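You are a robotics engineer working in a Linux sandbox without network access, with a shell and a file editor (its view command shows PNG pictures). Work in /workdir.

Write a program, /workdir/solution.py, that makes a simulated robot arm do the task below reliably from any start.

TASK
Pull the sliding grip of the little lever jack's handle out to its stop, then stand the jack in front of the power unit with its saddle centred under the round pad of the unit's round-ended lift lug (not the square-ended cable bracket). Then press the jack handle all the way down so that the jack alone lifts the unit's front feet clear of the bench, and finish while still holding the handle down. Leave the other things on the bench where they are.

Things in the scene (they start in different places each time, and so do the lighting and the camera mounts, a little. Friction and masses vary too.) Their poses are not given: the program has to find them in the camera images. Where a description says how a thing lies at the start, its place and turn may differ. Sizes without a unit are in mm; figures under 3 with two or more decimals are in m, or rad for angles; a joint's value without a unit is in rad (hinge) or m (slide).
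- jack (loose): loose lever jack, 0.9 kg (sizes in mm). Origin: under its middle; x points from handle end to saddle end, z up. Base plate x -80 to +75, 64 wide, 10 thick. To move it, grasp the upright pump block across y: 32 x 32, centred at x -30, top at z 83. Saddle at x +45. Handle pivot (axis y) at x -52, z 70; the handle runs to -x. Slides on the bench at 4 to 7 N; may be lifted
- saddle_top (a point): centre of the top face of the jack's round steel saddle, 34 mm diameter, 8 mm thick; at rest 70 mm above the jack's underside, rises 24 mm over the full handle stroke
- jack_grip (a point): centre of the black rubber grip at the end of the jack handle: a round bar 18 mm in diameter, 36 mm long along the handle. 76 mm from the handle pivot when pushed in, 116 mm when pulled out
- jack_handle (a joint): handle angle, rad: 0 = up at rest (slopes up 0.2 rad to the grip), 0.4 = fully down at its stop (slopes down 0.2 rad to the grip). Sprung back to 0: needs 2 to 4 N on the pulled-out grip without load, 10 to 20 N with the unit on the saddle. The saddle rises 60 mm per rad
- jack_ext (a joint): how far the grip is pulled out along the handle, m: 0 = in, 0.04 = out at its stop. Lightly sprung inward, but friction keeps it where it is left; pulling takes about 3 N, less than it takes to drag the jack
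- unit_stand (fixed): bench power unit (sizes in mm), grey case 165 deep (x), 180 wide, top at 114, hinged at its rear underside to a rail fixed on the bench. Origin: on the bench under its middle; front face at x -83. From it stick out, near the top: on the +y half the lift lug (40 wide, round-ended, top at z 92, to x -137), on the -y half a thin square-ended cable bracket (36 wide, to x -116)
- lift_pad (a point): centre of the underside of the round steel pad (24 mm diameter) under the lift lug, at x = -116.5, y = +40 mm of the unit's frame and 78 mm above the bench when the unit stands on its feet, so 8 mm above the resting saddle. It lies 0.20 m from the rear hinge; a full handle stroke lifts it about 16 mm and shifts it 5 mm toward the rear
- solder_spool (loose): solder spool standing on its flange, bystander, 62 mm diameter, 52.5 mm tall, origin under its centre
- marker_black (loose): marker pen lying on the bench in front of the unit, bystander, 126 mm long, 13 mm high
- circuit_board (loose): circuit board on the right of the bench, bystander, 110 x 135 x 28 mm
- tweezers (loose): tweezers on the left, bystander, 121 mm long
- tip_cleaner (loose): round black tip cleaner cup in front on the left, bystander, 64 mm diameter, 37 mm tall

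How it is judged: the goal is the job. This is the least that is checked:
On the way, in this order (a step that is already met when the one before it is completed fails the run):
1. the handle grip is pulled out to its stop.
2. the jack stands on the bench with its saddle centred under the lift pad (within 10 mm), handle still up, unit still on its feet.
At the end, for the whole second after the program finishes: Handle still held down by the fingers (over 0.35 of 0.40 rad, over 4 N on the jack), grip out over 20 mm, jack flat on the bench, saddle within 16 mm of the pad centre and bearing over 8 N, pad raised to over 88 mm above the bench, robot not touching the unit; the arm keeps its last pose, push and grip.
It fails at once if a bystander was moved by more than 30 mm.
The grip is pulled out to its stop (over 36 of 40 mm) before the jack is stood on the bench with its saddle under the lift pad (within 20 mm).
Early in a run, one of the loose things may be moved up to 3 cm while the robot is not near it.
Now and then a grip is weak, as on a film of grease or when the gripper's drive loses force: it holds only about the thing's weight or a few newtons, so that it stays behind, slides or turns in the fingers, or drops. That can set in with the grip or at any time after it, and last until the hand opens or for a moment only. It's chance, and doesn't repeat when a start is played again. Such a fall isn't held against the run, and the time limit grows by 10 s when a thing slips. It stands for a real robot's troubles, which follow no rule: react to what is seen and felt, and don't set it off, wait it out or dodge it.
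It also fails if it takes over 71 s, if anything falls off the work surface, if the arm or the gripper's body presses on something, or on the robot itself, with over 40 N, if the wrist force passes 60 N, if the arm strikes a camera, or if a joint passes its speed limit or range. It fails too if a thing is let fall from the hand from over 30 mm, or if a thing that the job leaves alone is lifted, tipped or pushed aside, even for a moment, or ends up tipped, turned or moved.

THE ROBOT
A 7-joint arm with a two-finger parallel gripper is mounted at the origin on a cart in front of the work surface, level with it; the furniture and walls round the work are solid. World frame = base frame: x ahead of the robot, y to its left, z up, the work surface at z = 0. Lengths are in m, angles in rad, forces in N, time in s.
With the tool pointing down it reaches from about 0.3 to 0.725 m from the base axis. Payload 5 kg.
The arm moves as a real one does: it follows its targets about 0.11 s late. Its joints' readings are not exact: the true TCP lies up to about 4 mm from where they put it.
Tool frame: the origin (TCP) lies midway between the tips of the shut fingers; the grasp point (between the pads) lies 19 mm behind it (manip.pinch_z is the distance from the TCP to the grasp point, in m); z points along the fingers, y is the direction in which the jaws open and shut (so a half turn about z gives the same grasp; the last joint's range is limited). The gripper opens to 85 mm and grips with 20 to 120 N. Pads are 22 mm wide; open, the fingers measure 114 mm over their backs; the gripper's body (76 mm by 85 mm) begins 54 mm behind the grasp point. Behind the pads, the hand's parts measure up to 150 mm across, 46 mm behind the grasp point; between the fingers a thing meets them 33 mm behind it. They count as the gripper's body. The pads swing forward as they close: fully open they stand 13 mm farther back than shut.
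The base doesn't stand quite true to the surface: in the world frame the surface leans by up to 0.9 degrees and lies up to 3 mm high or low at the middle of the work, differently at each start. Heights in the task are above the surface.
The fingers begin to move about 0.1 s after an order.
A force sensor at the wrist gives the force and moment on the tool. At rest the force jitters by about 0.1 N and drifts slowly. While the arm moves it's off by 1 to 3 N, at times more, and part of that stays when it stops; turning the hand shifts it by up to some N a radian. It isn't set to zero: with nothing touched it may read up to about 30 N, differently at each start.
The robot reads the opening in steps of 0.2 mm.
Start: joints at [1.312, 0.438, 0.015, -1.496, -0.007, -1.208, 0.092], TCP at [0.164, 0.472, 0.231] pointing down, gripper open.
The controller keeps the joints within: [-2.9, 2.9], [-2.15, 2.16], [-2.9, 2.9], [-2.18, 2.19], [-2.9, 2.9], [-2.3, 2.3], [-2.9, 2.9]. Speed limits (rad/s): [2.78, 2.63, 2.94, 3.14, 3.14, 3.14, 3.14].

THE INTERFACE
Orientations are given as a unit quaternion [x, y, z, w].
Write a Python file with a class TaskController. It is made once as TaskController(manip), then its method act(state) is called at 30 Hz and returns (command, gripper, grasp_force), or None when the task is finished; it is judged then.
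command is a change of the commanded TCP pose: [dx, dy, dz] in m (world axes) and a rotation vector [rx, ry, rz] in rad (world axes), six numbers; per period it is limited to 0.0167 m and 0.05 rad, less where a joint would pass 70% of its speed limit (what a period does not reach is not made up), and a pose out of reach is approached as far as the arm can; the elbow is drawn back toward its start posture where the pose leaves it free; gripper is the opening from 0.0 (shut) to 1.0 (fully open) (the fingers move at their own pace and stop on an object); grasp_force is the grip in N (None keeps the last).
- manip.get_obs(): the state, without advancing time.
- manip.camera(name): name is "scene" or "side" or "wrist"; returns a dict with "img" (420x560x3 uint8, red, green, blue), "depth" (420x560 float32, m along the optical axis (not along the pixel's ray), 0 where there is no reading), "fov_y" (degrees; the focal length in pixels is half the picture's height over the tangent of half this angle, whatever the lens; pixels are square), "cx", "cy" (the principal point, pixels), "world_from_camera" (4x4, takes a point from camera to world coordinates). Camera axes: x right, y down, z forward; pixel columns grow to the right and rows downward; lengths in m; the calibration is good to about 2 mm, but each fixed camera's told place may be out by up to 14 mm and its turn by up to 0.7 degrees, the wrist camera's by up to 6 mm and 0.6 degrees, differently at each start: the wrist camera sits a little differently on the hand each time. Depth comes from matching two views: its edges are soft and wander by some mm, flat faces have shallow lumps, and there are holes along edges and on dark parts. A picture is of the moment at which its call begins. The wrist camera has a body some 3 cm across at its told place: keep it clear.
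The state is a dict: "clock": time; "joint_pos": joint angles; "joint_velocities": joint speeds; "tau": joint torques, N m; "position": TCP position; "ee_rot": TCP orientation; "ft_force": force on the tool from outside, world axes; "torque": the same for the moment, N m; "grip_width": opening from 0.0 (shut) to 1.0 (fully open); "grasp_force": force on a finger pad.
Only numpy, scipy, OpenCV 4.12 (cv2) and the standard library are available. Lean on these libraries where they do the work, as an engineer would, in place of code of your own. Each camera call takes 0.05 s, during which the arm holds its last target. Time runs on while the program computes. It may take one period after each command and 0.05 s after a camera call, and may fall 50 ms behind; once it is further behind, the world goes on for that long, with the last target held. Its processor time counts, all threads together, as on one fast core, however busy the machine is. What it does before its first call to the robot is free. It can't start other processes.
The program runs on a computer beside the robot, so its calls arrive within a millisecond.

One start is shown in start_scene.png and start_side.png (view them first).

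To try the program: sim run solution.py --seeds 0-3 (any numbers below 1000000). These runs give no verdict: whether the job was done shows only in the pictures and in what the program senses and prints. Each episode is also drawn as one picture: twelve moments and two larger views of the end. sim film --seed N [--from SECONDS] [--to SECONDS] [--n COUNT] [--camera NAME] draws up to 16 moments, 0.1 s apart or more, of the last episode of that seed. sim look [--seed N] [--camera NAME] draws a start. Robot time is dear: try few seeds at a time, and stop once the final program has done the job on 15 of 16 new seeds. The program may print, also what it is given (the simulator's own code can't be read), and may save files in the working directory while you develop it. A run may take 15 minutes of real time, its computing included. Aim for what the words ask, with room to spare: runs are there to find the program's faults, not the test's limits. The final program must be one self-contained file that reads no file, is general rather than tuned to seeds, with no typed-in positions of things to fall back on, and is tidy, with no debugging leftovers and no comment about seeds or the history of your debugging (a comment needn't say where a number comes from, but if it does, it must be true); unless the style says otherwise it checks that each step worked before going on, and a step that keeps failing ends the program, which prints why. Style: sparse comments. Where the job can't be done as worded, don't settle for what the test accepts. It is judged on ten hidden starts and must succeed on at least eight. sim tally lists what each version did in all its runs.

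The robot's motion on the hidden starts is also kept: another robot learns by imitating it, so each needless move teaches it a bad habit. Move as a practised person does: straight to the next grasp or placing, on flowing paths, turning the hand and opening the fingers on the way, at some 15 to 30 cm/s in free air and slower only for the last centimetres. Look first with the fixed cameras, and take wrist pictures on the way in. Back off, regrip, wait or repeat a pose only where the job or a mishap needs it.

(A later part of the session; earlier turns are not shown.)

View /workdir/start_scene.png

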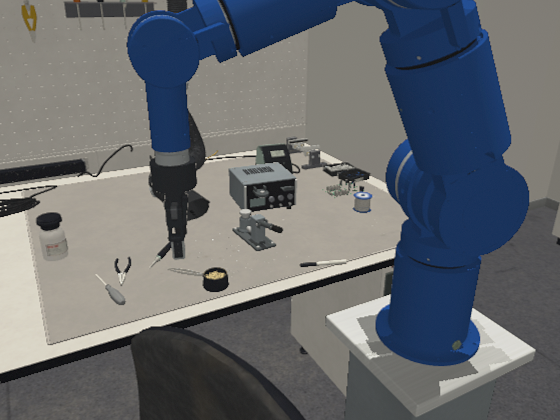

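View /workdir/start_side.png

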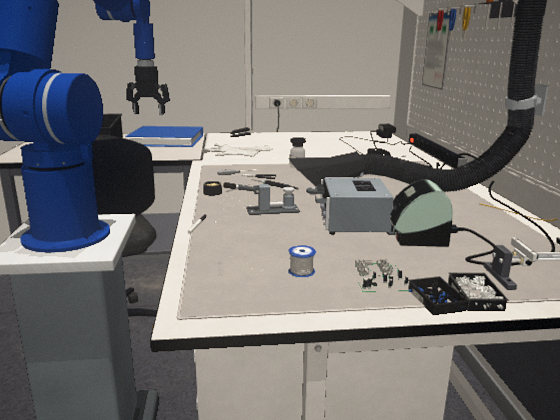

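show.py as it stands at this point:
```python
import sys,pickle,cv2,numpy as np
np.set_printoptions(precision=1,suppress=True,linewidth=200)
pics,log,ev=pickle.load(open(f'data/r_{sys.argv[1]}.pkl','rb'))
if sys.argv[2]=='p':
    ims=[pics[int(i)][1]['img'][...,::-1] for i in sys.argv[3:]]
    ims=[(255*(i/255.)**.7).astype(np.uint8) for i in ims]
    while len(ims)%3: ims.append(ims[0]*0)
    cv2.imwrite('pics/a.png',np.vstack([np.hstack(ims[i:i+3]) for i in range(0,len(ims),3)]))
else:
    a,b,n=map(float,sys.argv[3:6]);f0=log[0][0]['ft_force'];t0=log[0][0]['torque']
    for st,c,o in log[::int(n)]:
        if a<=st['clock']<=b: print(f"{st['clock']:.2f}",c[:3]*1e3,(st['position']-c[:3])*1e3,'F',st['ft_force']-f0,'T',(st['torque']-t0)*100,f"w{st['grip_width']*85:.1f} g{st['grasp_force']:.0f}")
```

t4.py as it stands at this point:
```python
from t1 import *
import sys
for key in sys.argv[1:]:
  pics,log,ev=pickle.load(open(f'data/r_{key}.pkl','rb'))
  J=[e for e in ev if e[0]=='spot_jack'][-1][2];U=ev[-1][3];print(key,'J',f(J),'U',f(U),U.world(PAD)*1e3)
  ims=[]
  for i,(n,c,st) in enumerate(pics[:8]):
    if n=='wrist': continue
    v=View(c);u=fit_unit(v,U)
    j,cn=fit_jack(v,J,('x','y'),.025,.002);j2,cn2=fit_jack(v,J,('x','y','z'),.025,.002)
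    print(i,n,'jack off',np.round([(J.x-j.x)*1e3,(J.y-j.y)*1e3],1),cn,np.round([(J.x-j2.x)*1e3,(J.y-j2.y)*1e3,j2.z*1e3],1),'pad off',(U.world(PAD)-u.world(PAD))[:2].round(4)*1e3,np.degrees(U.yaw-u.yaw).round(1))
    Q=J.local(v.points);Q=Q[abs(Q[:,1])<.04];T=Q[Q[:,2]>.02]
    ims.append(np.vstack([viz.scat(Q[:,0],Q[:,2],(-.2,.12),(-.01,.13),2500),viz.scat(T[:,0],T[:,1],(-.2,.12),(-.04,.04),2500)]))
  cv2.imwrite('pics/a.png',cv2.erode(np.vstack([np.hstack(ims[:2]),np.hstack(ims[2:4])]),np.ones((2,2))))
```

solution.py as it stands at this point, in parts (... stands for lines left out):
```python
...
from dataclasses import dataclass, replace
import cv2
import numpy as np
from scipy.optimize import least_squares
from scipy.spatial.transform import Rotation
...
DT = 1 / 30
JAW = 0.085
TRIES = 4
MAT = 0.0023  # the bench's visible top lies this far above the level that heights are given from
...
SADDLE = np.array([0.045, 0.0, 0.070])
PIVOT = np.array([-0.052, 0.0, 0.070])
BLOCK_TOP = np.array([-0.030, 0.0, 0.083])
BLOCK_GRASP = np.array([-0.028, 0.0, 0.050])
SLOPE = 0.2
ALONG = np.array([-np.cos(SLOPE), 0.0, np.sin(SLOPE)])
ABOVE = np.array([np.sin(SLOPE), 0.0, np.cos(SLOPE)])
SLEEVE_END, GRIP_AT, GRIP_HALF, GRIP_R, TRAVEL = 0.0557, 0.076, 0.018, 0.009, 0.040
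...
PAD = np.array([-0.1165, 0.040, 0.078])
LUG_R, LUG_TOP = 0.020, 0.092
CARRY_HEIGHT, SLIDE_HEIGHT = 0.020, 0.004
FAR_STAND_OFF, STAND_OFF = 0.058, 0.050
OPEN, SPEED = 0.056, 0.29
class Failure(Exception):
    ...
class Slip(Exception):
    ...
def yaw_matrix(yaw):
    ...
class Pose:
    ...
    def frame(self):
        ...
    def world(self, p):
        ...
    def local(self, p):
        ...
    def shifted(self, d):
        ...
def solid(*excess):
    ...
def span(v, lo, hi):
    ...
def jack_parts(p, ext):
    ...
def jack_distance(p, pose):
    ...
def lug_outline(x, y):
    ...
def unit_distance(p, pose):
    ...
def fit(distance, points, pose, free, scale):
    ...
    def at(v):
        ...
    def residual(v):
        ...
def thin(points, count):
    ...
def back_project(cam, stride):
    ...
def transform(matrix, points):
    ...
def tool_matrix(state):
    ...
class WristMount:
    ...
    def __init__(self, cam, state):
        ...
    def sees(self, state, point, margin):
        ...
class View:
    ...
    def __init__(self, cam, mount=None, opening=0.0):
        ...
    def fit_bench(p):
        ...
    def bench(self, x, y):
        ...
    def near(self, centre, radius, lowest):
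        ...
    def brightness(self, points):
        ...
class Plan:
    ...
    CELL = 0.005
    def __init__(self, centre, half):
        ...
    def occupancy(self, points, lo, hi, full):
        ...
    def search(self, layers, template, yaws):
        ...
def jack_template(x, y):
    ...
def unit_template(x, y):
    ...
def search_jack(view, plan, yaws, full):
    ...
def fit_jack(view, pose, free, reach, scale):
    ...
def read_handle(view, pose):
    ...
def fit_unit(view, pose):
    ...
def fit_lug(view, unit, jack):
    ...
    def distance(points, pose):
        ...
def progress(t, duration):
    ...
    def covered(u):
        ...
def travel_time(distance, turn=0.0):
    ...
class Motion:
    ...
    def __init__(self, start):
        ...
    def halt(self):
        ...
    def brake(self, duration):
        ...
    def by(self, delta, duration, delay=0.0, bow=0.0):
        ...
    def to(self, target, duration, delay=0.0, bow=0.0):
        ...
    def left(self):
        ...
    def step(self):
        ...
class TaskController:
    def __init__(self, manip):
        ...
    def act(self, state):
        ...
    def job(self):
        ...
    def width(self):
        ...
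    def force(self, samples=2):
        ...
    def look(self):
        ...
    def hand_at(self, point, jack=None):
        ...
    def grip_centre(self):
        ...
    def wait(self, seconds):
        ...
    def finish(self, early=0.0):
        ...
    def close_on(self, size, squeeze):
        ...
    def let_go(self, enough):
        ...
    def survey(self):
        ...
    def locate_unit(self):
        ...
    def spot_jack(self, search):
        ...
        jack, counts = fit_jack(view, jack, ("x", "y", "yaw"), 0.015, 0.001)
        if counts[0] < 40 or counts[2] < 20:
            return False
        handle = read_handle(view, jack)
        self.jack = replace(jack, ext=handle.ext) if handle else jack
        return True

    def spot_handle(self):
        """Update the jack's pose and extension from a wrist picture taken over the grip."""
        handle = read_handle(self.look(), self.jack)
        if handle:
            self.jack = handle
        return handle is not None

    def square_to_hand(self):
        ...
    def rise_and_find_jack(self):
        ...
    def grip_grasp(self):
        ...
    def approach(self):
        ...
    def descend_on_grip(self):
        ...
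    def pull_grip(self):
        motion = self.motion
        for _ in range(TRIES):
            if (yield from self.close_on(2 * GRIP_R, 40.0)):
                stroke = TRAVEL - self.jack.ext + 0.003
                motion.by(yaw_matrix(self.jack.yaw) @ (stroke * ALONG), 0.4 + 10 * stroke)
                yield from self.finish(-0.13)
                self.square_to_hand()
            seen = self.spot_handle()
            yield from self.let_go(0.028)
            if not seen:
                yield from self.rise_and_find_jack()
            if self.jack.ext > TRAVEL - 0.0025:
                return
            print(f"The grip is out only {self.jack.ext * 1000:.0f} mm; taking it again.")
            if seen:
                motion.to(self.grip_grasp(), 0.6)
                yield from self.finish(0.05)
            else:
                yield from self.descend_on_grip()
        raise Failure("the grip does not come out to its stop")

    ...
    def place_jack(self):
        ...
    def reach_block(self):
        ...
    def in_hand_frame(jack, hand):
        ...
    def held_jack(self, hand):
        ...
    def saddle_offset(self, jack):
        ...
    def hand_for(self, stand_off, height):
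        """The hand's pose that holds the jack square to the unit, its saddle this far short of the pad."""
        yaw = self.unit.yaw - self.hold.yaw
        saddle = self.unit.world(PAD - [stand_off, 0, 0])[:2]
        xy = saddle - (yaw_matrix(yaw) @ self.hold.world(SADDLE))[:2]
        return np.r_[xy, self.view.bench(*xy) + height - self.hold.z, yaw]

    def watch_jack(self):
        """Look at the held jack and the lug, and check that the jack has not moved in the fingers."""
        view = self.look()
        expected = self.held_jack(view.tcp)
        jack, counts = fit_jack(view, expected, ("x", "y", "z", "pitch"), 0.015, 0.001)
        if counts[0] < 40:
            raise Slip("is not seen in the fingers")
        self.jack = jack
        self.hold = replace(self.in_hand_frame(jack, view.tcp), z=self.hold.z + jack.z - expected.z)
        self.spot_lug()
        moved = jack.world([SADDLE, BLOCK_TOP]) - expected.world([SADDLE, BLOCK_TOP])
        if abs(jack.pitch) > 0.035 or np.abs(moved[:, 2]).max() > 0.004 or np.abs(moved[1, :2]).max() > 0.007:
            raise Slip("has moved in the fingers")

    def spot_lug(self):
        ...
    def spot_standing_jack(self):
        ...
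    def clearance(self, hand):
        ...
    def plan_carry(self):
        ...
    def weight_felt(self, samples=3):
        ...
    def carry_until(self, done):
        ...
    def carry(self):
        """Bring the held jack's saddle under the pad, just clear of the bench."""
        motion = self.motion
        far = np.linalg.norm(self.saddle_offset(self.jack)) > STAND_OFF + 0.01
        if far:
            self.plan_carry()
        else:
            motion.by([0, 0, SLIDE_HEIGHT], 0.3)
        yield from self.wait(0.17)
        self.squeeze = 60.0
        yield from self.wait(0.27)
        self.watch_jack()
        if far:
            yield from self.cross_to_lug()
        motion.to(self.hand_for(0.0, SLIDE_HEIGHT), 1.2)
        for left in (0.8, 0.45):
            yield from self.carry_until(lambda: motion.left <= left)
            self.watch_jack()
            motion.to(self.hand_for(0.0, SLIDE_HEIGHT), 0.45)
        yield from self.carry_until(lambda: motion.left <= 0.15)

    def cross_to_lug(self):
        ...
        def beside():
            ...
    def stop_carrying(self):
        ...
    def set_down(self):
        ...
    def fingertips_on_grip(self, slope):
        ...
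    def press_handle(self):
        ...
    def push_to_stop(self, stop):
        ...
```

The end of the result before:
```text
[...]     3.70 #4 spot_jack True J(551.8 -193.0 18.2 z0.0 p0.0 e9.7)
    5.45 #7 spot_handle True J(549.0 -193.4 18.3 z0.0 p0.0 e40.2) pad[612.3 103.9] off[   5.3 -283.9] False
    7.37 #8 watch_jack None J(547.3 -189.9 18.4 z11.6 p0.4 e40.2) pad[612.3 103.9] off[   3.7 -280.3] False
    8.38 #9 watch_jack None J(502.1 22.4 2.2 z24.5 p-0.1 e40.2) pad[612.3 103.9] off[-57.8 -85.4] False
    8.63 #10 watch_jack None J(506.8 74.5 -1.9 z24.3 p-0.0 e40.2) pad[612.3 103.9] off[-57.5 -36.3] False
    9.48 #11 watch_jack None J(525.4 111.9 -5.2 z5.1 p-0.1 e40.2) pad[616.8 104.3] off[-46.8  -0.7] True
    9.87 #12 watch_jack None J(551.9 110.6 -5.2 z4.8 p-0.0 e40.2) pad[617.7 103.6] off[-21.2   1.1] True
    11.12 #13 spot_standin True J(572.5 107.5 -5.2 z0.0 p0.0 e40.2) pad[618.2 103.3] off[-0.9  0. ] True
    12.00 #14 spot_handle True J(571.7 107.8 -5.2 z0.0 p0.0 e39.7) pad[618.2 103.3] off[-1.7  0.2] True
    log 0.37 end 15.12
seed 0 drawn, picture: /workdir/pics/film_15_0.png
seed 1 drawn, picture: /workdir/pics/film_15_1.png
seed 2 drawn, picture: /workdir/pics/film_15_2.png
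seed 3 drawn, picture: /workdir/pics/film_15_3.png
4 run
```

```bash
cd /workdir; cat > ev.py <<'E'
from t1 import *
import sys
from scipy import ndimage as ndi
tiles=[]
for key in sys.argv[1:]:
  pics,log,ev=pickle.load(open(f'data/r_{key}.pkl','rb'))
  m=WristMount(pics[2][1],pics[2][2]);U=ev[-1][3]
  def slope(c):
    q=U.local(View(c).points);k=(abs(q[:,0]+.005)<.06)&(abs(q[:,1]+.02)<.05)&(q[:,2]>.1)&(q[:,2]<.14);q=q[k]
    return np.median(q[:,2])
  lift=np.mean([slope(pics[-2][1])-slope(pics[1][1]),slope(pics[-1][1])-slope(pics[0][1])])*.2/.088
  t=np.array([l[0]['clock'] for l in log]);F=np.array([l[0]['ft_force'] for l in log]);F-=F[0]
  tp=pics[ev[-1][1]][2]['clock'];pre=t<tp
  P=np.array([l[0]['position'] for l in log]);sp=np.linalg.norm(np.diff(P,axis=0),axis=1)/np.diff(t)
  W=[e for e in ev if e[0]=='watch_jack'];v=View(pics[W[0][1]][1],m,.031);q=W[0][2].local(v.points)
  pts=[];cols=[]
  for n,i,j,u in ev:
    if n in('spot_jack','spot_handle'):
      v=View(pics[i][1],m,pics[i][2]['grip_width']*JAW);k=v.valid&(v.grid[...,2]>.008)&(v.grid[...,2]<.06)
      k&=jack_distance(v.grid.reshape(-1,3),j).reshape(k.shape)>.02
      k&=abs(cv2.Laplacian(cv2.medianBlur(v.grid[...,2].copy(),3),-1))<.01
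      k=cv2.morphologyEx(k.astype(np.uint8),cv2.MORPH_OPEN,np.ones((3,3)))>0
      pts.append(v.grid[k])
  pts=np.concatenate(pts);q=U.local(pts)-PAD;lane=q[(abs(q[:,1])<.036)&(q[:,0]<-.03)]
  print(key,f'lift {lift*1e3:.1f} maxF before press {np.linalg.norm(F[pre],axis=1).max():.1f} at {t[pre][np.linalg.norm(F[pre],axis=1).argmax()]:.1f} final {F[-1].round(1)} vmax {sp.max():.2f} lane gap',round((-.125-lane[:,0].max())*1e3) if len(lane) else None)
  im=viz.scat(q[:,1]*-1,q[:,0],(-.35,.35),(-.3,.1),900)
  for e in W+[ev[-1]]:
    c=U.local(e[2].world([[-.08,-.032,0],[.075,-.032,0],[.075,.032,0],[-.08,.032,0]]))-PAD
    cv2.polylines(im,[np.c_[(.35-c[:,1])*900,(.1-c[:,0])*900].astype(np.int32)],True,(255,0,0))
  cv2.putText(im,key,(5,20),0,.6,(0,0,0));tiles.append(im)
while len(tiles)%3: tiles.append(tiles[0]*0)
cv2.imwrite('pics/b.png',np.vstack([np.hstack(tiles[i:i+3]) for i in range(0,len(tiles),3)]))
E
python3 ev.py -17.74 -4.57 -15.20 0.37; python3 t4.py -17.74 -4.57 -15.20 0.37; python3 show.py -17.74 p 3 4 7 10 11 15; python3 show.py -4.57 l 5.6 16 2
```

View /workdir/pics/a.png

View /workdir/pics/b.png

```text
-17.74 lift 11.3 maxF before press 23.4 at 11.9 final [-0.7 -0.3 27.1] vmax 0.32 lane gap None
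-4.57 lift 19.5 maxF before press 18.9 at 7.4 final [-4.1  2.4 25.6] vmax 0.33 lane gap 88
-15.20 lift 17.8 maxF before press 22.8 at 7.0 final [-3.   3.6 26.3] vmax 0.32 lane gap 113
0.37 lift 14.8 maxF before press 35.7 at 11.1 final [-0.8 -3.3 24.5] vmax 0.39 lane gap 93
-17.74 J (539.3 -336.9 9.3 z0.0 p0.0 e1.2) U (774.0 -29.4 -12.7 z0.0 p0.0 e0.0) [669.1561  35.2693  78.    ]
0 scene jack off [15.8 -9.1] [ 4 20  0  0] [15.7 -8.4  1. ] pad off [13.8  8. ] -0.4
1 side jack off [  7.3 -14.9] [337 156 113  73] [  7.3 -15.   -0.3] pad off [11.6  0.6] -0.3
5 scene jack off [0. 0.] [0 0 0 0] [0. 0. 0.] pad off [13.3  7.5] 0.3
6 side jack off [3.2 2.1] [335 156 128  34] [3.2 2.2 0.5] pad off [13.1  0.9] -0.5
-4.57 J (634.2 -230.6 2.3 z0.0 p0.0 e7.2) U (724.6 16.9 10.2 z0.0 p0.0 e0.0) [602.8319  35.661   78.    ]
0 scene jack off [14.7 -9.7] [56 21 32 18] [14.7 -9.3 -0.8] pad off [0.1 1.4] -0.1
1 side jack off [19.3 -4.4] [212 115  73  34] [19.  -4.3 -0.8] pad off [2.2 8.7] 0.0
5 scene jack off [-10.7  -1.5] [55 12 32  4] [-10.6  -1.7  -1.5] pad off [-1.  -0.9] 1.0
6 side jack off [-5.7  6.2] [258 106  68  14] [-5.6  6.2 -0.3] pad off [1.2 8. ] 0.3
-15.20 J (609.7 -148.5 -3.1 z0.0 p0.0 e5.7) U (734.2 -19.3 -7.1 z0.0 p0.0 e0.0) [623.5308  34.7419  78.    ]
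0 scene jack off [18.5  1.1] [67 29 37 13] [18.5  1.1 -0.8] pad off [ 9.4 -9.2] 0.6
1 side jack off [11.8  0. ] [218 114  60  33] [11.6  0.2 -0.4] pad off [ 5.8 -9. ] 0.4
5 scene jack off [  4.8 -10.7] [63 35 14  2] [  5.  -10.9  -0.9] pad off [ 9.6 -8.8] 0.8
6 side jack off [ -4.  -10.5] [193 135  77  15] [ -4.4 -10.6  -0.1] pad off [ 3.  -9.5] 1.0
0.37 J (551.8 -193.0 18.2 z0.0 p0.0 e9.7) U (730.5 52.9 -5.2 z0.0 p0.0 e0.0) [618.1725 103.2958  78.    ]
0 scene jack off [ 19.3 -16.6] [106  42  35  15] [ 18.9 -16.3   2.3] pad off [ 4.9 -6.8] -0.9
1 side jack off [ 15.6 -13.3] [204  82  64  52] [ 15.7 -13.1  -1.3] pad off [-3.5 -7.8] 1.1
5 scene jack off [-2.8 -8. ] [118  43  10   0] [-2.9 -7.9  1. ] pad off [ 5.9 -6.2] -1.1
6 side jack off [-7.3 -5. ] [233  57  60  26] [-7.1 -4.9 -1. ] pad off [-2.6 -6. ] 0.6
5.64 [ 464.7 -237.4   79.5] [-0.5 -0.3  0.6] F [-1.  -0.3  0.6] T [ 2.3 11.5  0.9] w16.5 g39
5.76 [ 464.7 -237.4   79.5] [-0.7  0.3 -0.3] F [-2.2 -1.7  1.6] T [-27.6  18.2  -9.7] w16.5 g39
5.83 [ 464.7 -237.4   79.5] [-0.5  0.3 -0.5] F [-1.4 -0.3  0.2] T [ 7.1  3.  -4.3] w20.1 g0
5.89 [ 464.8 -237.4   79.5] [-0.4  0.3 -0.3] F [-1.8  0.  -0.1] T [ 7.7  5.  -4.6] w29.7 g0
5.96 [ 465.7 -237.4   79.3] [-1.2  0.3  0.2] F [-1.7  0.   0.1] T [ 7.3  4.4 -3.8] w39.7 g0
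6.03 [ 468.9 -237.3   78.6] [-4.   0.3  1.3] F [-1.9 -0.  -0.1] T [ 7.5  5.9 -4.1] w49.5 g0
6.09 [ 475.6 -237.    77. ] [-10.3   0.1   2.7] F [-1.8  0.1 -0.1] T [ 7.4  5.7 -3.9] w55.7 g0
6.16 [ 486.3 -236.6   74.6] [-18.5  -0.2   5.5] F [-2.7  0.4 -0.3] T [10.4 14.4 -3.7] w56.0 g0
6.22 [ 500.6 -236.    71.4] [-24.2  -1.9   9.9] F [-2.6  0.7  0.6] T [ 8.1 10.8 -3.4] w56.0 g0
6.29 [ 517.8 -235.4   67.5] [-29.6  -3.5  13.7] F [-2.1 -0.1  0.4] T [ 7.6 10.  -4.7] w56.0 g0
6.36 [ 536.4 -234.6   63.3] [-33.8  -4.9  15.4] F [-2.4  0.4  0.1] T [ 7.9  9.1 -4.3] w56.0 g0
6.42 [ 554.9 -233.9   59.1] [-35.9  -5.9  15.5] F [-1.3  0.6  0.5] T [ 7.5  8.6 -4. ] w56.0 g0
6.49 [ 571.6 -233.2   55.4] [-34.4  -6.5  14.5] F [-1.7 -0.5 -0.5] T [ 7.8  6.1 -4.1] w56.0 g0
6.56 [ 585.1 -232.7   52.3] [-29.5  -6.3  12.5] F [-1.6  0.4  0.2] T [ 7.4  2.6 -4.8] w56.0 g0
6.62 [ 594.9 -232.3   50.1] [-22.2  -5.6  10. ] F [-0.7  0.1 -0.2] T [ 8.3  1.2 -5. ] w56.0 g0
6.69 [ 600.8 -232.1   48.8] [-14.2  -4.6   7.1] F [-1.4 -0.6  0.6] T [ 8.3 -1.1 -3.1] w56.0 g0
6.76 [ 603.4 -232.    48.2] [-6.7 -3.7  4.3] F [-0.7 -0.1  0.1] T [ 7.8 -1.3 -4.7] w56.0 g0
6.83 [ 604. -232.   48.] [-1.2 -2.8  2.3] F [-0.9  0.2 -0.6] T [ 8.  -1.5 -4.1] w56.0 g0
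6.89 [ 604. -232.   48.] [ 0.9 -1.9  1.3] F [-1.2 -0.1 -0.3] T [ 8.1  1.4 -4.8] w56.0 g0
6.96 [ 604. -232.   48.] [ 0.6 -1.6  1.4] F [-1.8  0.4  0.4] T [ 8.8  4.4 -4.8] w56.0 g0
7.03 [ 604. -232.   48.] [ 0.1 -1.6  1.4] F [-1.8 -0.  -0. ] T [ 7.4  4.4 -4.2] w47.7 g0
7.09 [ 604. -232.   48.] [ 0.1 -1.4  1.3] F [-1.6 -0.1 -0.1] T [ 7.5  4.8 -4.4] w37.9 g0
7.16 [ 604.  -232.    48.1] [ 0.3 -0.5  1.2] F [-3.4 -0.6  7.6] T [-50.5  30.8 -10. ] w31.4 g28
7.22 [ 604. -232.   49.] [ 0.3 -0.4  0.2] F [-9.2 -5.2  7.1] T [-126.1  124.2  -31.1] w31.4 g28
7.29 [ 604.  -232.    51.9] [ 0.4 -0.3 -2.7] F [-8.5 -6.8  7.6] T [-132.6  104.7  -32.2] w31.4 g28
7.36 [ 604.  -232.    56.7] [ 0.5 -0.2 -7.4] F [ -3.4 -10.7  15.2] T [-194.5    4.5  -35.8] w31.0 g61
7.42 [ 603.9 -231.9   61.9] [  0.1   1.1 -12.2] F [-0.3 -1.6 -7.1] T [-30.4 -39.9 -12.5] w31.0 g60
7.49 [ 602.1 -231.2   65.9] [  0.1   2.8 -14. ] F [ -2.5   0.1 -10. ] T [11.1 34.7 -4.2] w31.0 g60
7.56 [ 597.2 -229.2   67.8] [  4.9   2.  -11.3] F [ -2.8   0.5 -10.4] T [17.7 35.7 -3.6] w31.0 g60
7.67 [ 588.  -225.2   68.1] [14.  -2.4 -0.7] F [-0.2 -1.  -7.8] T [ 0.4 -1.6 -4.7] w31.0 g60
7.74 [ 574.9 -218.6   68.2] [22.5 -7.5  1.6] F [-1.3 -0.2 -7. ] T [11.1 17.9 -4.7] w31.0 g60
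7.81 [ 558.7 -209.1   68.4] [ 31.7 -14.4   0.5] F [ 1.4 -1.  -8. ] T [-13.2 -28.5  -6. ] w31.0 g60
7.88 [ 541.4 -196.8   68.6] [ 35.3 -20.9  -1.8] F [ 0.3 -0.7 -9.9] T [-7.8 -6.3 -4.8] w31.0 g60
7.94 [ 524.8 -182.    68.8] [ 33.7 -27.6  -2.7] F [-0.7 -1.7 -8.9] T [-13.4  16.5  -5.2] w31.0 g60
8.01 [ 510.9 -165.2   69. ] [ 29.  -33.3  -2.1] F [-3.  -0.9 -8.9] T [-13.7  30.3  -5.4] w31.0 g60
8.07 [ 500.5 -147.5   69.2] [ 22.4 -37.1  -0.5] F [-3.8 -0.6 -8.8] T [-11.1  37.7  -5.4] w31.0 g60
8.14 [ 493.6 -129.1   69.4] [ 15.4 -39.1   1. ] F [-3.1 -0.7 -8.5] T [-3.3 42.9 -3.8] w31.0 g60
8.21 [ 489.3 -110.2   69.6] [  9.6 -39.9   2.1] F [-3.2  0.3 -9.8] T [ 0.2 42.7 -4.6] w31.0 g60
8.28 [485.8 -91.2  69.9] [  6.5 -40.    2.6] F [-3.3 -0.2 -8.7] T [ 2.  36.3 -5.9] w31.0 g60
8.34 [482.4 -72.1  70.1] [  6.1 -39.7   2.5] F [-2.1 -0.9 -9.2] T [ 3.9 26.1 -5.2] w31.0 g60
8.41 [479.  -53.4  70.3] [  6.5 -38.9   2. ] F [-0.7 -0.4 -8.6] T [ 5.2 18.2 -4.7] w31.0 g60
8.47 [475.9 -36.   70.5] [  6.5 -36.9   1.5] F [ -1.    0.2 -10.1] T [ 6.9 17.7 -4.5] w31.0 g60
8.59 [473.5 -20.9  70.7] [  3.3 -22.9   1.3] F [-2.8  2.1 -9.6] T [30.6 36.9 -1.8] w31.0 g60
8.66 [472.3  -9.1  71.1] [  3.4 -24.    1.2] F [-1.5 -0.6 -9.4] T [-3.3 12.6 -5.5] w31.0 g60
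8.78 [472.5  -0.7  71.5] [ -0.1 -12.6   1.2] F [-2.3  1.3 -9.2] T [24.6 36.2 -3.7] w31.0 g60
8.84 [473.4   4.5  71. ] [-1.2 -9.7  1.8] F [-1.7  0.4 -8.9] T [19.8 25.4 -4.5] w31.0 g60
8.91 [474.7   7.2  69.2] [-2.  -7.   3.7] F [-1.9  0.  -9.6] T [ 9.4 21.1 -4.9] w31.0 g60
8.97 [475.8   8.2  66.2] [-2.8 -3.9  6.8] F [-2.2  0.2 -9.4] T [11.4 26.7 -3.9] w31.0 g60
9.04 [476.7   8.5  62.7] [-2.7 -1.4  9.9] F [-1.4  0.3 -8.4] T [12.9 20.1 -4.4] w31.0 g60
9.11 [477.5   8.6  59.5] [-2.4 -0.4 10.6] F [-1.7 -0.  -8.3] T [11.4 23.3 -5. ] w31.0 g60
9.18 [478.2   8.8  57.4] [-1.8 -0.4  8.7] F [-1.   0.1 -8.7] T [ 6.2 17.2 -4.8] w31.0 g60
9.24 [479.    8.9  56.5] [-2.1 -0.6  5. ] F [-1.1  0.2 -9.2] T [ 4.7 16.1 -5.3] w31.0 g60
9.31 [480.5   9.2  56.4] [-3.5 -0.8  1.4] F [-1.6  0.1 -9.9] T [ 3.2 23.2 -4.1] w31.0 g60
9.38 [482.7   9.6  56.3] [-5.4 -1.2 -0.4] F [-2.7 -0.6 -9.8] T [ 2.4 35.1 -4.8] w31.0 g60
9.44 [485.9  10.2  56.3] [-6.4 -1.6 -0.4] F [-2.7 -0.1 -9.3] T [ 2.5 34.5 -4.9] w31.0 g60
9.51 [490.   10.9  56.2] [-6.1 -1.8  0.6] F [-2.5 -0.2 -9.2] T [ 2.9 31.9 -4.4] w31.0 g60
9.62 [494.9  11.9  56.2] [-3.3 -1.9  2.1] F [-0.9 -0.2 -8.2] T [ 6.   9.9 -4.8] w31.0 g60
9.69 [500.4  13.4  56. ] [-7.1 -3.   1.9] F [-1.5 -0.2 -8.9] T [ 2.4 24.  -5.3] w31.0 g60
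9.76 [506.2  15.6  55.8] [-10.7  -4.1   1.6] F [-3.  -0.9 -8.8] T [-7.1 42.8 -5.3] w31.0 g60
9.82 [512.   18.   55.6] [-11.4  -4.1   1.5] F [-2.1 -0.2 -8.8] T [ 1.7 32.5 -5.2] w31.0 g60
9.89 [517.2  19.9  55.5] [-9.9 -3.2  1.3] F [-1.3 -0.3 -9. ] T [ 5.1 18.1 -5. ] w31.0 g60
10.01 [521.5  21.1  55.4] [-4.3 -0.3  0.4] F [-0.   0.5 -8.9] T [10.5  0.7 -5. ] w31.0 g60
10.07 [524.8  21.7  55.3] [-5.4 -0.1 -0.4] F [-1.   0.2 -9.3] T [10.  14.8 -4.7] w31.0 g60
10.14 [527.3  22.1  55.3] [-6.5 -0.4 -0.4] F [-2.3 -0.6 -9.2] T [ 1.4 36.5 -4.2] w31.0 g60
10.21 [529.   22.3  55.3] [-4.8 -0.5  0.2] F [-1.5 -0.3 -8.6] T [ 1.  22.2 -4.8] w31.0 g60
10.28 [529.8  22.4  55.3] [-2.  -0.1  0.7] F [-0.9 -0.5 -8.8] T [ 3.3 10.4 -5.4] w31.0 g60
10.34 [530.1  22.4  55.2] [-0.3  0.2  0.8] F [-0.7 -0.1 -9. ] T [ 5.4 11.2 -4.7] w31.0 g60
10.41 [530.1  22.4  54.6] [0.3 0.4 1.2] F [-1.3  0.  -9. ] T [ 4.9 17.1 -5.6] w31.0 g60
10.47 [530.1  22.4  53.5] [0.1 0.3 2. ] F [-1.7 -0.1 -9.3] T [ 3.6 25.  -3.9] w31.0 g60
10.54 [530.1  22.4  52.4] [0.  0.2 2.9] F [-1.6 -0.1 -9. ] T [ 3.6 20.7 -4.6] w31.0 g60
10.61 [530.1  22.4  51.6] [-0.2  0.1  3.1] F [-1.3 -0.  -9. ] T [ 4.  19.7 -5.4] w31.0 g60
10.68 [530.1  22.4  51.3] [-0.7 -0.   2.5] F [-1.6 -0.2 -9. ] T [ 3.6 20.1 -5.1] w31.0 g60
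10.74 [530.1  22.4  51.1] [-1.2 -0.1  1.8] F [-1.4 -0.1 -9.1] T [ 3.7 20.9 -4.7] w31.0 g60
10.81 [530.1  22.4  50.8] [-0.8 -0.2  1.5] F [-2.  -0.  -9.2] T [ 3.8 22.3 -5.1] w31.0 g60
10.88 [530.1  22.4  50.5] [0.1 0.1 1.6] F [-1.3 -0.2 -9. ] T [ 1.2 15.1 -5.3] w31.0 g60
10.94 [530.1  22.4  50.2] [0.7 0.7 1.7] F [-1.5  0.2 -8.9] T [ 5.1 20.7 -4.5] w31.0 g60
11.01 [530.1  22.4  50. ] [1.2 1.2 1.8] F [-1.6 -0.  -9.2] T [ 6.5 20.3 -5. ] w31.0 g60
11.07 [530.1  22.4  49.7] [1.5 1.1 1.9] F [-1.5  0.  -9. ] T [ 5.8 20.9 -4.5] w31.0 g60
11.14 [530.1  22.4  49.4] [1.8 0.8 2. ] F [-1.   0.  -8.9] T [ 4.  13.3 -4.6] w31.0 g60
11.21 [530.1  22.4  49.1] [1.3 0.5 1.7] F [-2.  -0.1 -7.8] T [ 1.1 22.7 -1.7] w31.0 g60
11.28 [530.1  22.4  49.7] [1.1 0.4 0.8] F [-3.9  6.5 15.5] T [103.1  34.2  -0.7] w31.0 g64
11.34 [530.1  22.4  49.7] [1.1 0.4 0.9] F [-3.9  6.  14.1] T [101.9  34.5  -0. ] w31.0 g64
11.41 [530.1  22.4  49.7] [1.  0.3 0.7] F [-1.7 -0.  -0.5] T [ 8.6  8.4 -5.1] w39.2 g0
11.53 [530.   22.4  51. ] [ 1.2  0.1 -0.5] F [-1.4 -0.4  0. ] T [ 4.8  4.9 -4.7] w55.3 g0
11.59 [528.9  22.2  55.3] [ 2.   0.2 -4.9] F [-1.5 -0.2  0. ] T [ 6.8  3.5 -4.1] w56.0 g0
11.66 [525.6  21.6  63.5] [  4.8   0.7 -13.3] F [-1.2 -0.3  0.1] T [ 6.1  3.6 -4.2] w56.0 g0
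11.72 [519.3  20.5  75. ] [  9.8   1.7 -23.7] F [-0.6 -0.4 -1.1] T [ 7.5 -2.7 -5.3] w56.0 g0
11.79 [509.7  18.7  88.2] [ 14.5   2.8 -31.2] F [-0.9  0.1 -1.2] T [ 5.9  2.8 -4.2] w56.0 g0
11.86 [496.7  16.4 100.9] [ 21.8   4.5 -33.1] F [-1.1  0.  -0.2] T [ 6.5 -0.9 -4.3] w56.0 g0
11.93 [481.3  13.7 110.9] [ 29.1   6.7 -29.6] F [-0.3  0.3  0.4] T [ 8.7 -0.9 -4.4] w56.0 g0
11.99 [464.4  10.6 117.1] [ 34.8   7.4 -21.9] F [ 0.  -0.8  0.3] T [ 8.  -0.2 -5. ] w56.0 g0
12.06 [447.3   7.6 119.7] [ 37.4   7.  -12.7] F [-0.1  0.2  0.8] T [ 6.8 -1.6 -4.8] w56.0 g0
12.12 [431.3   4.7 120.1] [34.3  6.  -5.1] F [-1.2 -0.1  0.3] T [ 5.6  9.2 -4.6] w56.0 g0
12.19 [417.7   2.3 120.1] [30.1  5.1 -1.3] F [-2.   0.4  1.2] T [ 6.2  4.8 -4.1] w52.4 g0
12.26 [407.2   0.4 120.1] [24.2  4.  -0.3] F [-1.7  0.7  0.2] T [ 5.6  6.7 -5.6] w42.8 g0
12.38 [400.   -0.9 120.1] [ 8.5  1.4 -0.4] F [-3.1 -0.7 -0.5] T [ 4.5 15.5 -4.7] w25.4 g0
12.44 [395.8  -1.6 120.1] [ 7.8  1.4 -0.1] F [-1.5 -0.4  0.4] T [ 5.6  6.7 -5.5] w15.4 g0
12.51 [393.9  -1.9 120.1] [ 6.9  1.5 -0.2] F [-1.2  0.2  0.8] T [ 8.   0.8 -4.4] w5.4 g0
12.57 [393.6  -2.  120. ] [ 3.2  0.9 -0.4] F [-1.4  0.1  0.3] T [ 6.2  6.2 -5.2] w0.0 g0
12.64 [393.5  -2.  119.4] [0.2 0.1 0.2] F [-1.9 -0.1  0.2] T [ 5.5  7.4 -4.5] w0.0 g0
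12.71 [393.5  -2.  118.2] [-0.2 -0.   1.6] F [-1.6 -0.2  0.6] T [ 5.8  5.2 -4.7] w0.0 g0
12.78 [393.5  -2.  116.3] [0.6 0.2 3.5] F [-1.6 -0.1  0.2] T [ 6.9  4.6 -3.8] w0.0 g0
12.84 [393.5  -2.  113.5] [1.8 0.7 6.2] F [-1.1  0.1  0.1] T [ 7.5  4.3 -5. ] w0.0 g0
12.91 [393.4  -2.  110. ] [2.8 1.  9.1] F [-1.1  0.   0.3] T [ 7.5  3.6 -4.9] w0.0 g0
12.97 [393.   -2.1 105.9] [ 3.2  1.  11.2] F [-1.1 -0.1  0.7] T [ 6.9  4.4 -4.8] w0.0 g0
13.04 [392.4  -2.2 101.4] [ 3.2  0.9 11.9] F [-1.5 -0.1  0.9] T [ 6.2  4.6 -5.6] w0.0 g0
13.11 [391.7  -2.3  96.7] [ 2.8  0.8 11.5] F [-1.4  0.5  0.6] T [ 5.7  4.3 -5.3] w0.0 g0
13.18 [391.2  -2.4  92. ] [ 2.   0.8 10.6] F [-1.8  0.3  2.6] T [ 4.3 14.5 -5.1] w-0.0 g1
13.24 [390.8  -2.5  87.3] [1.1 0.7 9.8] F [-1.7 -0.3  2.6] T [-1.2 20.6 -4.6] w-0.0 g1
13.31 [390.6  -2.5  82.6] [0.3 0.6 9.5] F [-2.3 -0.4  2.6] T [-7.2 32.3 -4.5] w-0.0 g1
13.38 [390.6  -2.5  78.1] [-0.2  0.6  9.3] F [-2.9 -0.5  6.7] T [-9.2 35.1 -4.3] w-0.0 g3
13.44 [390.6  -2.5  73.9] [0.3 0.6 9.2] F [-2.6 -0.6 16.5] T [ 3.2 29.6 -3.8] w-0.0 g8
13.51 [390.6  -2.5  70.4] [0.6 0.6 8.6] F [-3.   0.1 17.4] T [ 9.  34.9 -3.2] w-0.0 g8
13.57 [390.6  -2.5  67.6] [0.5 0.5 7.4] F [-3.3 -0.  17.9] T [12.8 33.7 -4. ] w-0.0 g9
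13.64 [390.6  -2.5  65.5] [0.4 0.5 5.8] F [-2.5  0.4 17.8] T [18.9 19.5 -4.1] w-0.0 g9
13.71 [390.6  -2.5  64.1] [0.3 0.5 4.2] F [-2.4  0.5 18.1] T [20.5 11.2 -3.5] w-0.0 g9
13.78 [390.6  -2.5  63.2] [0.3 0.5 2.9] F [-2.   0.5 18.2] T [21.1  8.5 -4.3] w-0.0 g9
13.84 [390.6  -2.5  62.6] [0.3 0.6 2. ] F [-2.1  0.2 18. ] T [15.5  9.7 -4.3] w-0.0 g9
13.91 [390.6  -2.5  62.2] [0.4 0.7 1.5] F [-2.4 -0.2 18.3] T [ 8.  15.2 -4.5] w-0.0 g9
13.97 [390.6  -2.5  61.7] [0.4 0.7 1.4] F [-2.8 -0.7 18.5] T [-1.8 26.4 -5.4] w-0.0 g9
14.04 [390.6  -2.5  61.3] [0.4 0.8 1.5] F [-3.5 -1.2 18.7] T [-10.8  34.1  -5.1] w-0.0 g9
14.11 [390.6  -2.5  60.8] [0.4 0.9 1.5] F [-3.8 -1.7 18.7] T [-21.6  38.6  -5.1] w-0.0 g9
14.18 [390.6  -2.5  60.3] [0.4 1.  1.5] F [-3.7 -1.9 18.9] T [-28.4  39.8  -5.6] w-0.0 g9
14.24 [390.6  -2.5  59.9] [0.4 1.  1.5] F [-3.6 -1.6 18.8] T [-24.7  34.7  -6.4] w-0.0 g9
14.31 [390.6  -2.5  59.4] [0.5 0.7 1.5] F [-3.2 -0.2 18.8] T [ 5.2 29.  -4.8] w-0.0 g9
14.38 [390.6  -2.5  58.9] [0.6 0.5 1.6] F [-3.4  0.8 18.9] T [24.8 27.5 -3.5] w-0.0 g9
14.44 [390.6  -2.5  58.4] [0.6 0.4 1.6] F [-3.7  1.1 18.4] T [30.8 31.9 -3.9] w-0.0 g9
14.51 [390.6  -2.5  58. ] [0.7 0.4 1.6] F [-3.7  1.3 18.6] T [31.8 34.7 -3.9] w-0.0 g9
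14.57 [390.6  -2.5  57.5] [0.7 0.4 1.6] F [-3.8  1.5 18.8] T [38.  35.9 -3.6] w-0.0 g9
14.64 [390.6  -2.5  57. ] [0.8 0.3 1.6] F [-3.9  1.9 19. ] T [44.  39.1 -2.5] w-0.0 g9
14.71 [390.6  -2.5  56.6] [0.8 0.2 1.6] F [-3.9  2.2 18.8] T [51.5 40.2 -2.2] w-0.0 g9
14.78 [390.6  -2.5  56.1] [0.8 0.1 1.6] F [-3.9  2.4 18.7] T [57.4 42.5 -2.8] w-0.0 g9
14.84 [390.6  -2.5  55.6] [0.9 0.1 1.6] F [-4.1  2.7 19.1] T [63.8 44.5 -2.8] w-0.0 g9
14.91 [390.6  -2.5  55.1] [1.  0.  1.7] F [-4.3  2.8 19.1] T [67.1 46.3 -1.7] w-0.0 g9
14.97 [390.6  -2.5  54.7] [0.9 0.1 1.6] F [-2.7  2.7 19.2] T [64.4 17.3 -2.2] w-0.0 g9
15.04 [390.6  -2.5  54.2] [0.8 0.2 1.5] F [-2.7  2.2 19.3] T [55.1 18.4 -2.8] w-0.0 g9
15.11 [390.6  -2.5  54.3] [0.7 0.2 1. ] F [-3.6  1.8 23.3] T [53.5 31.6 -3.6] w-0.0 g11
15.18 [390.6  -2.5  54.3] [0.6 0.1 0.6] F [-4.2  2.2 26.1] T [57.2 41.5 -3.4] w-0.0 g13
15.24 [390.6  -2.5  54.3] [0.5 0.  0.5] F [-4.4  2.5 27. ] T [60.8 46.  -2.5] w-0.0 g13
15.31 [390.6  -2.5  54.4] [0.4 0.  0.5] F [-4.4  2.5 26.5] T [61.6 45.  -2.3] w-0.0 g13
15.38 [390.6  -2.5  54.4] [0.3 0.  0.5] F [-4.3  2.3 26.2] T [61.6 43.  -3.1] w-0.0 g13
15.44 [390.6  -2.5  54.4] [0.3 0.  0.5] F [-4.1  2.3 26.1] T [59.8 41.6 -2.2] w-0.0 g13
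15.51 [390.6  -2.5  54.4] [0.3 0.  0.5] F [-4.1  2.4 25.6] T [58.4 40.8 -2. ] w-0.0 g12
```

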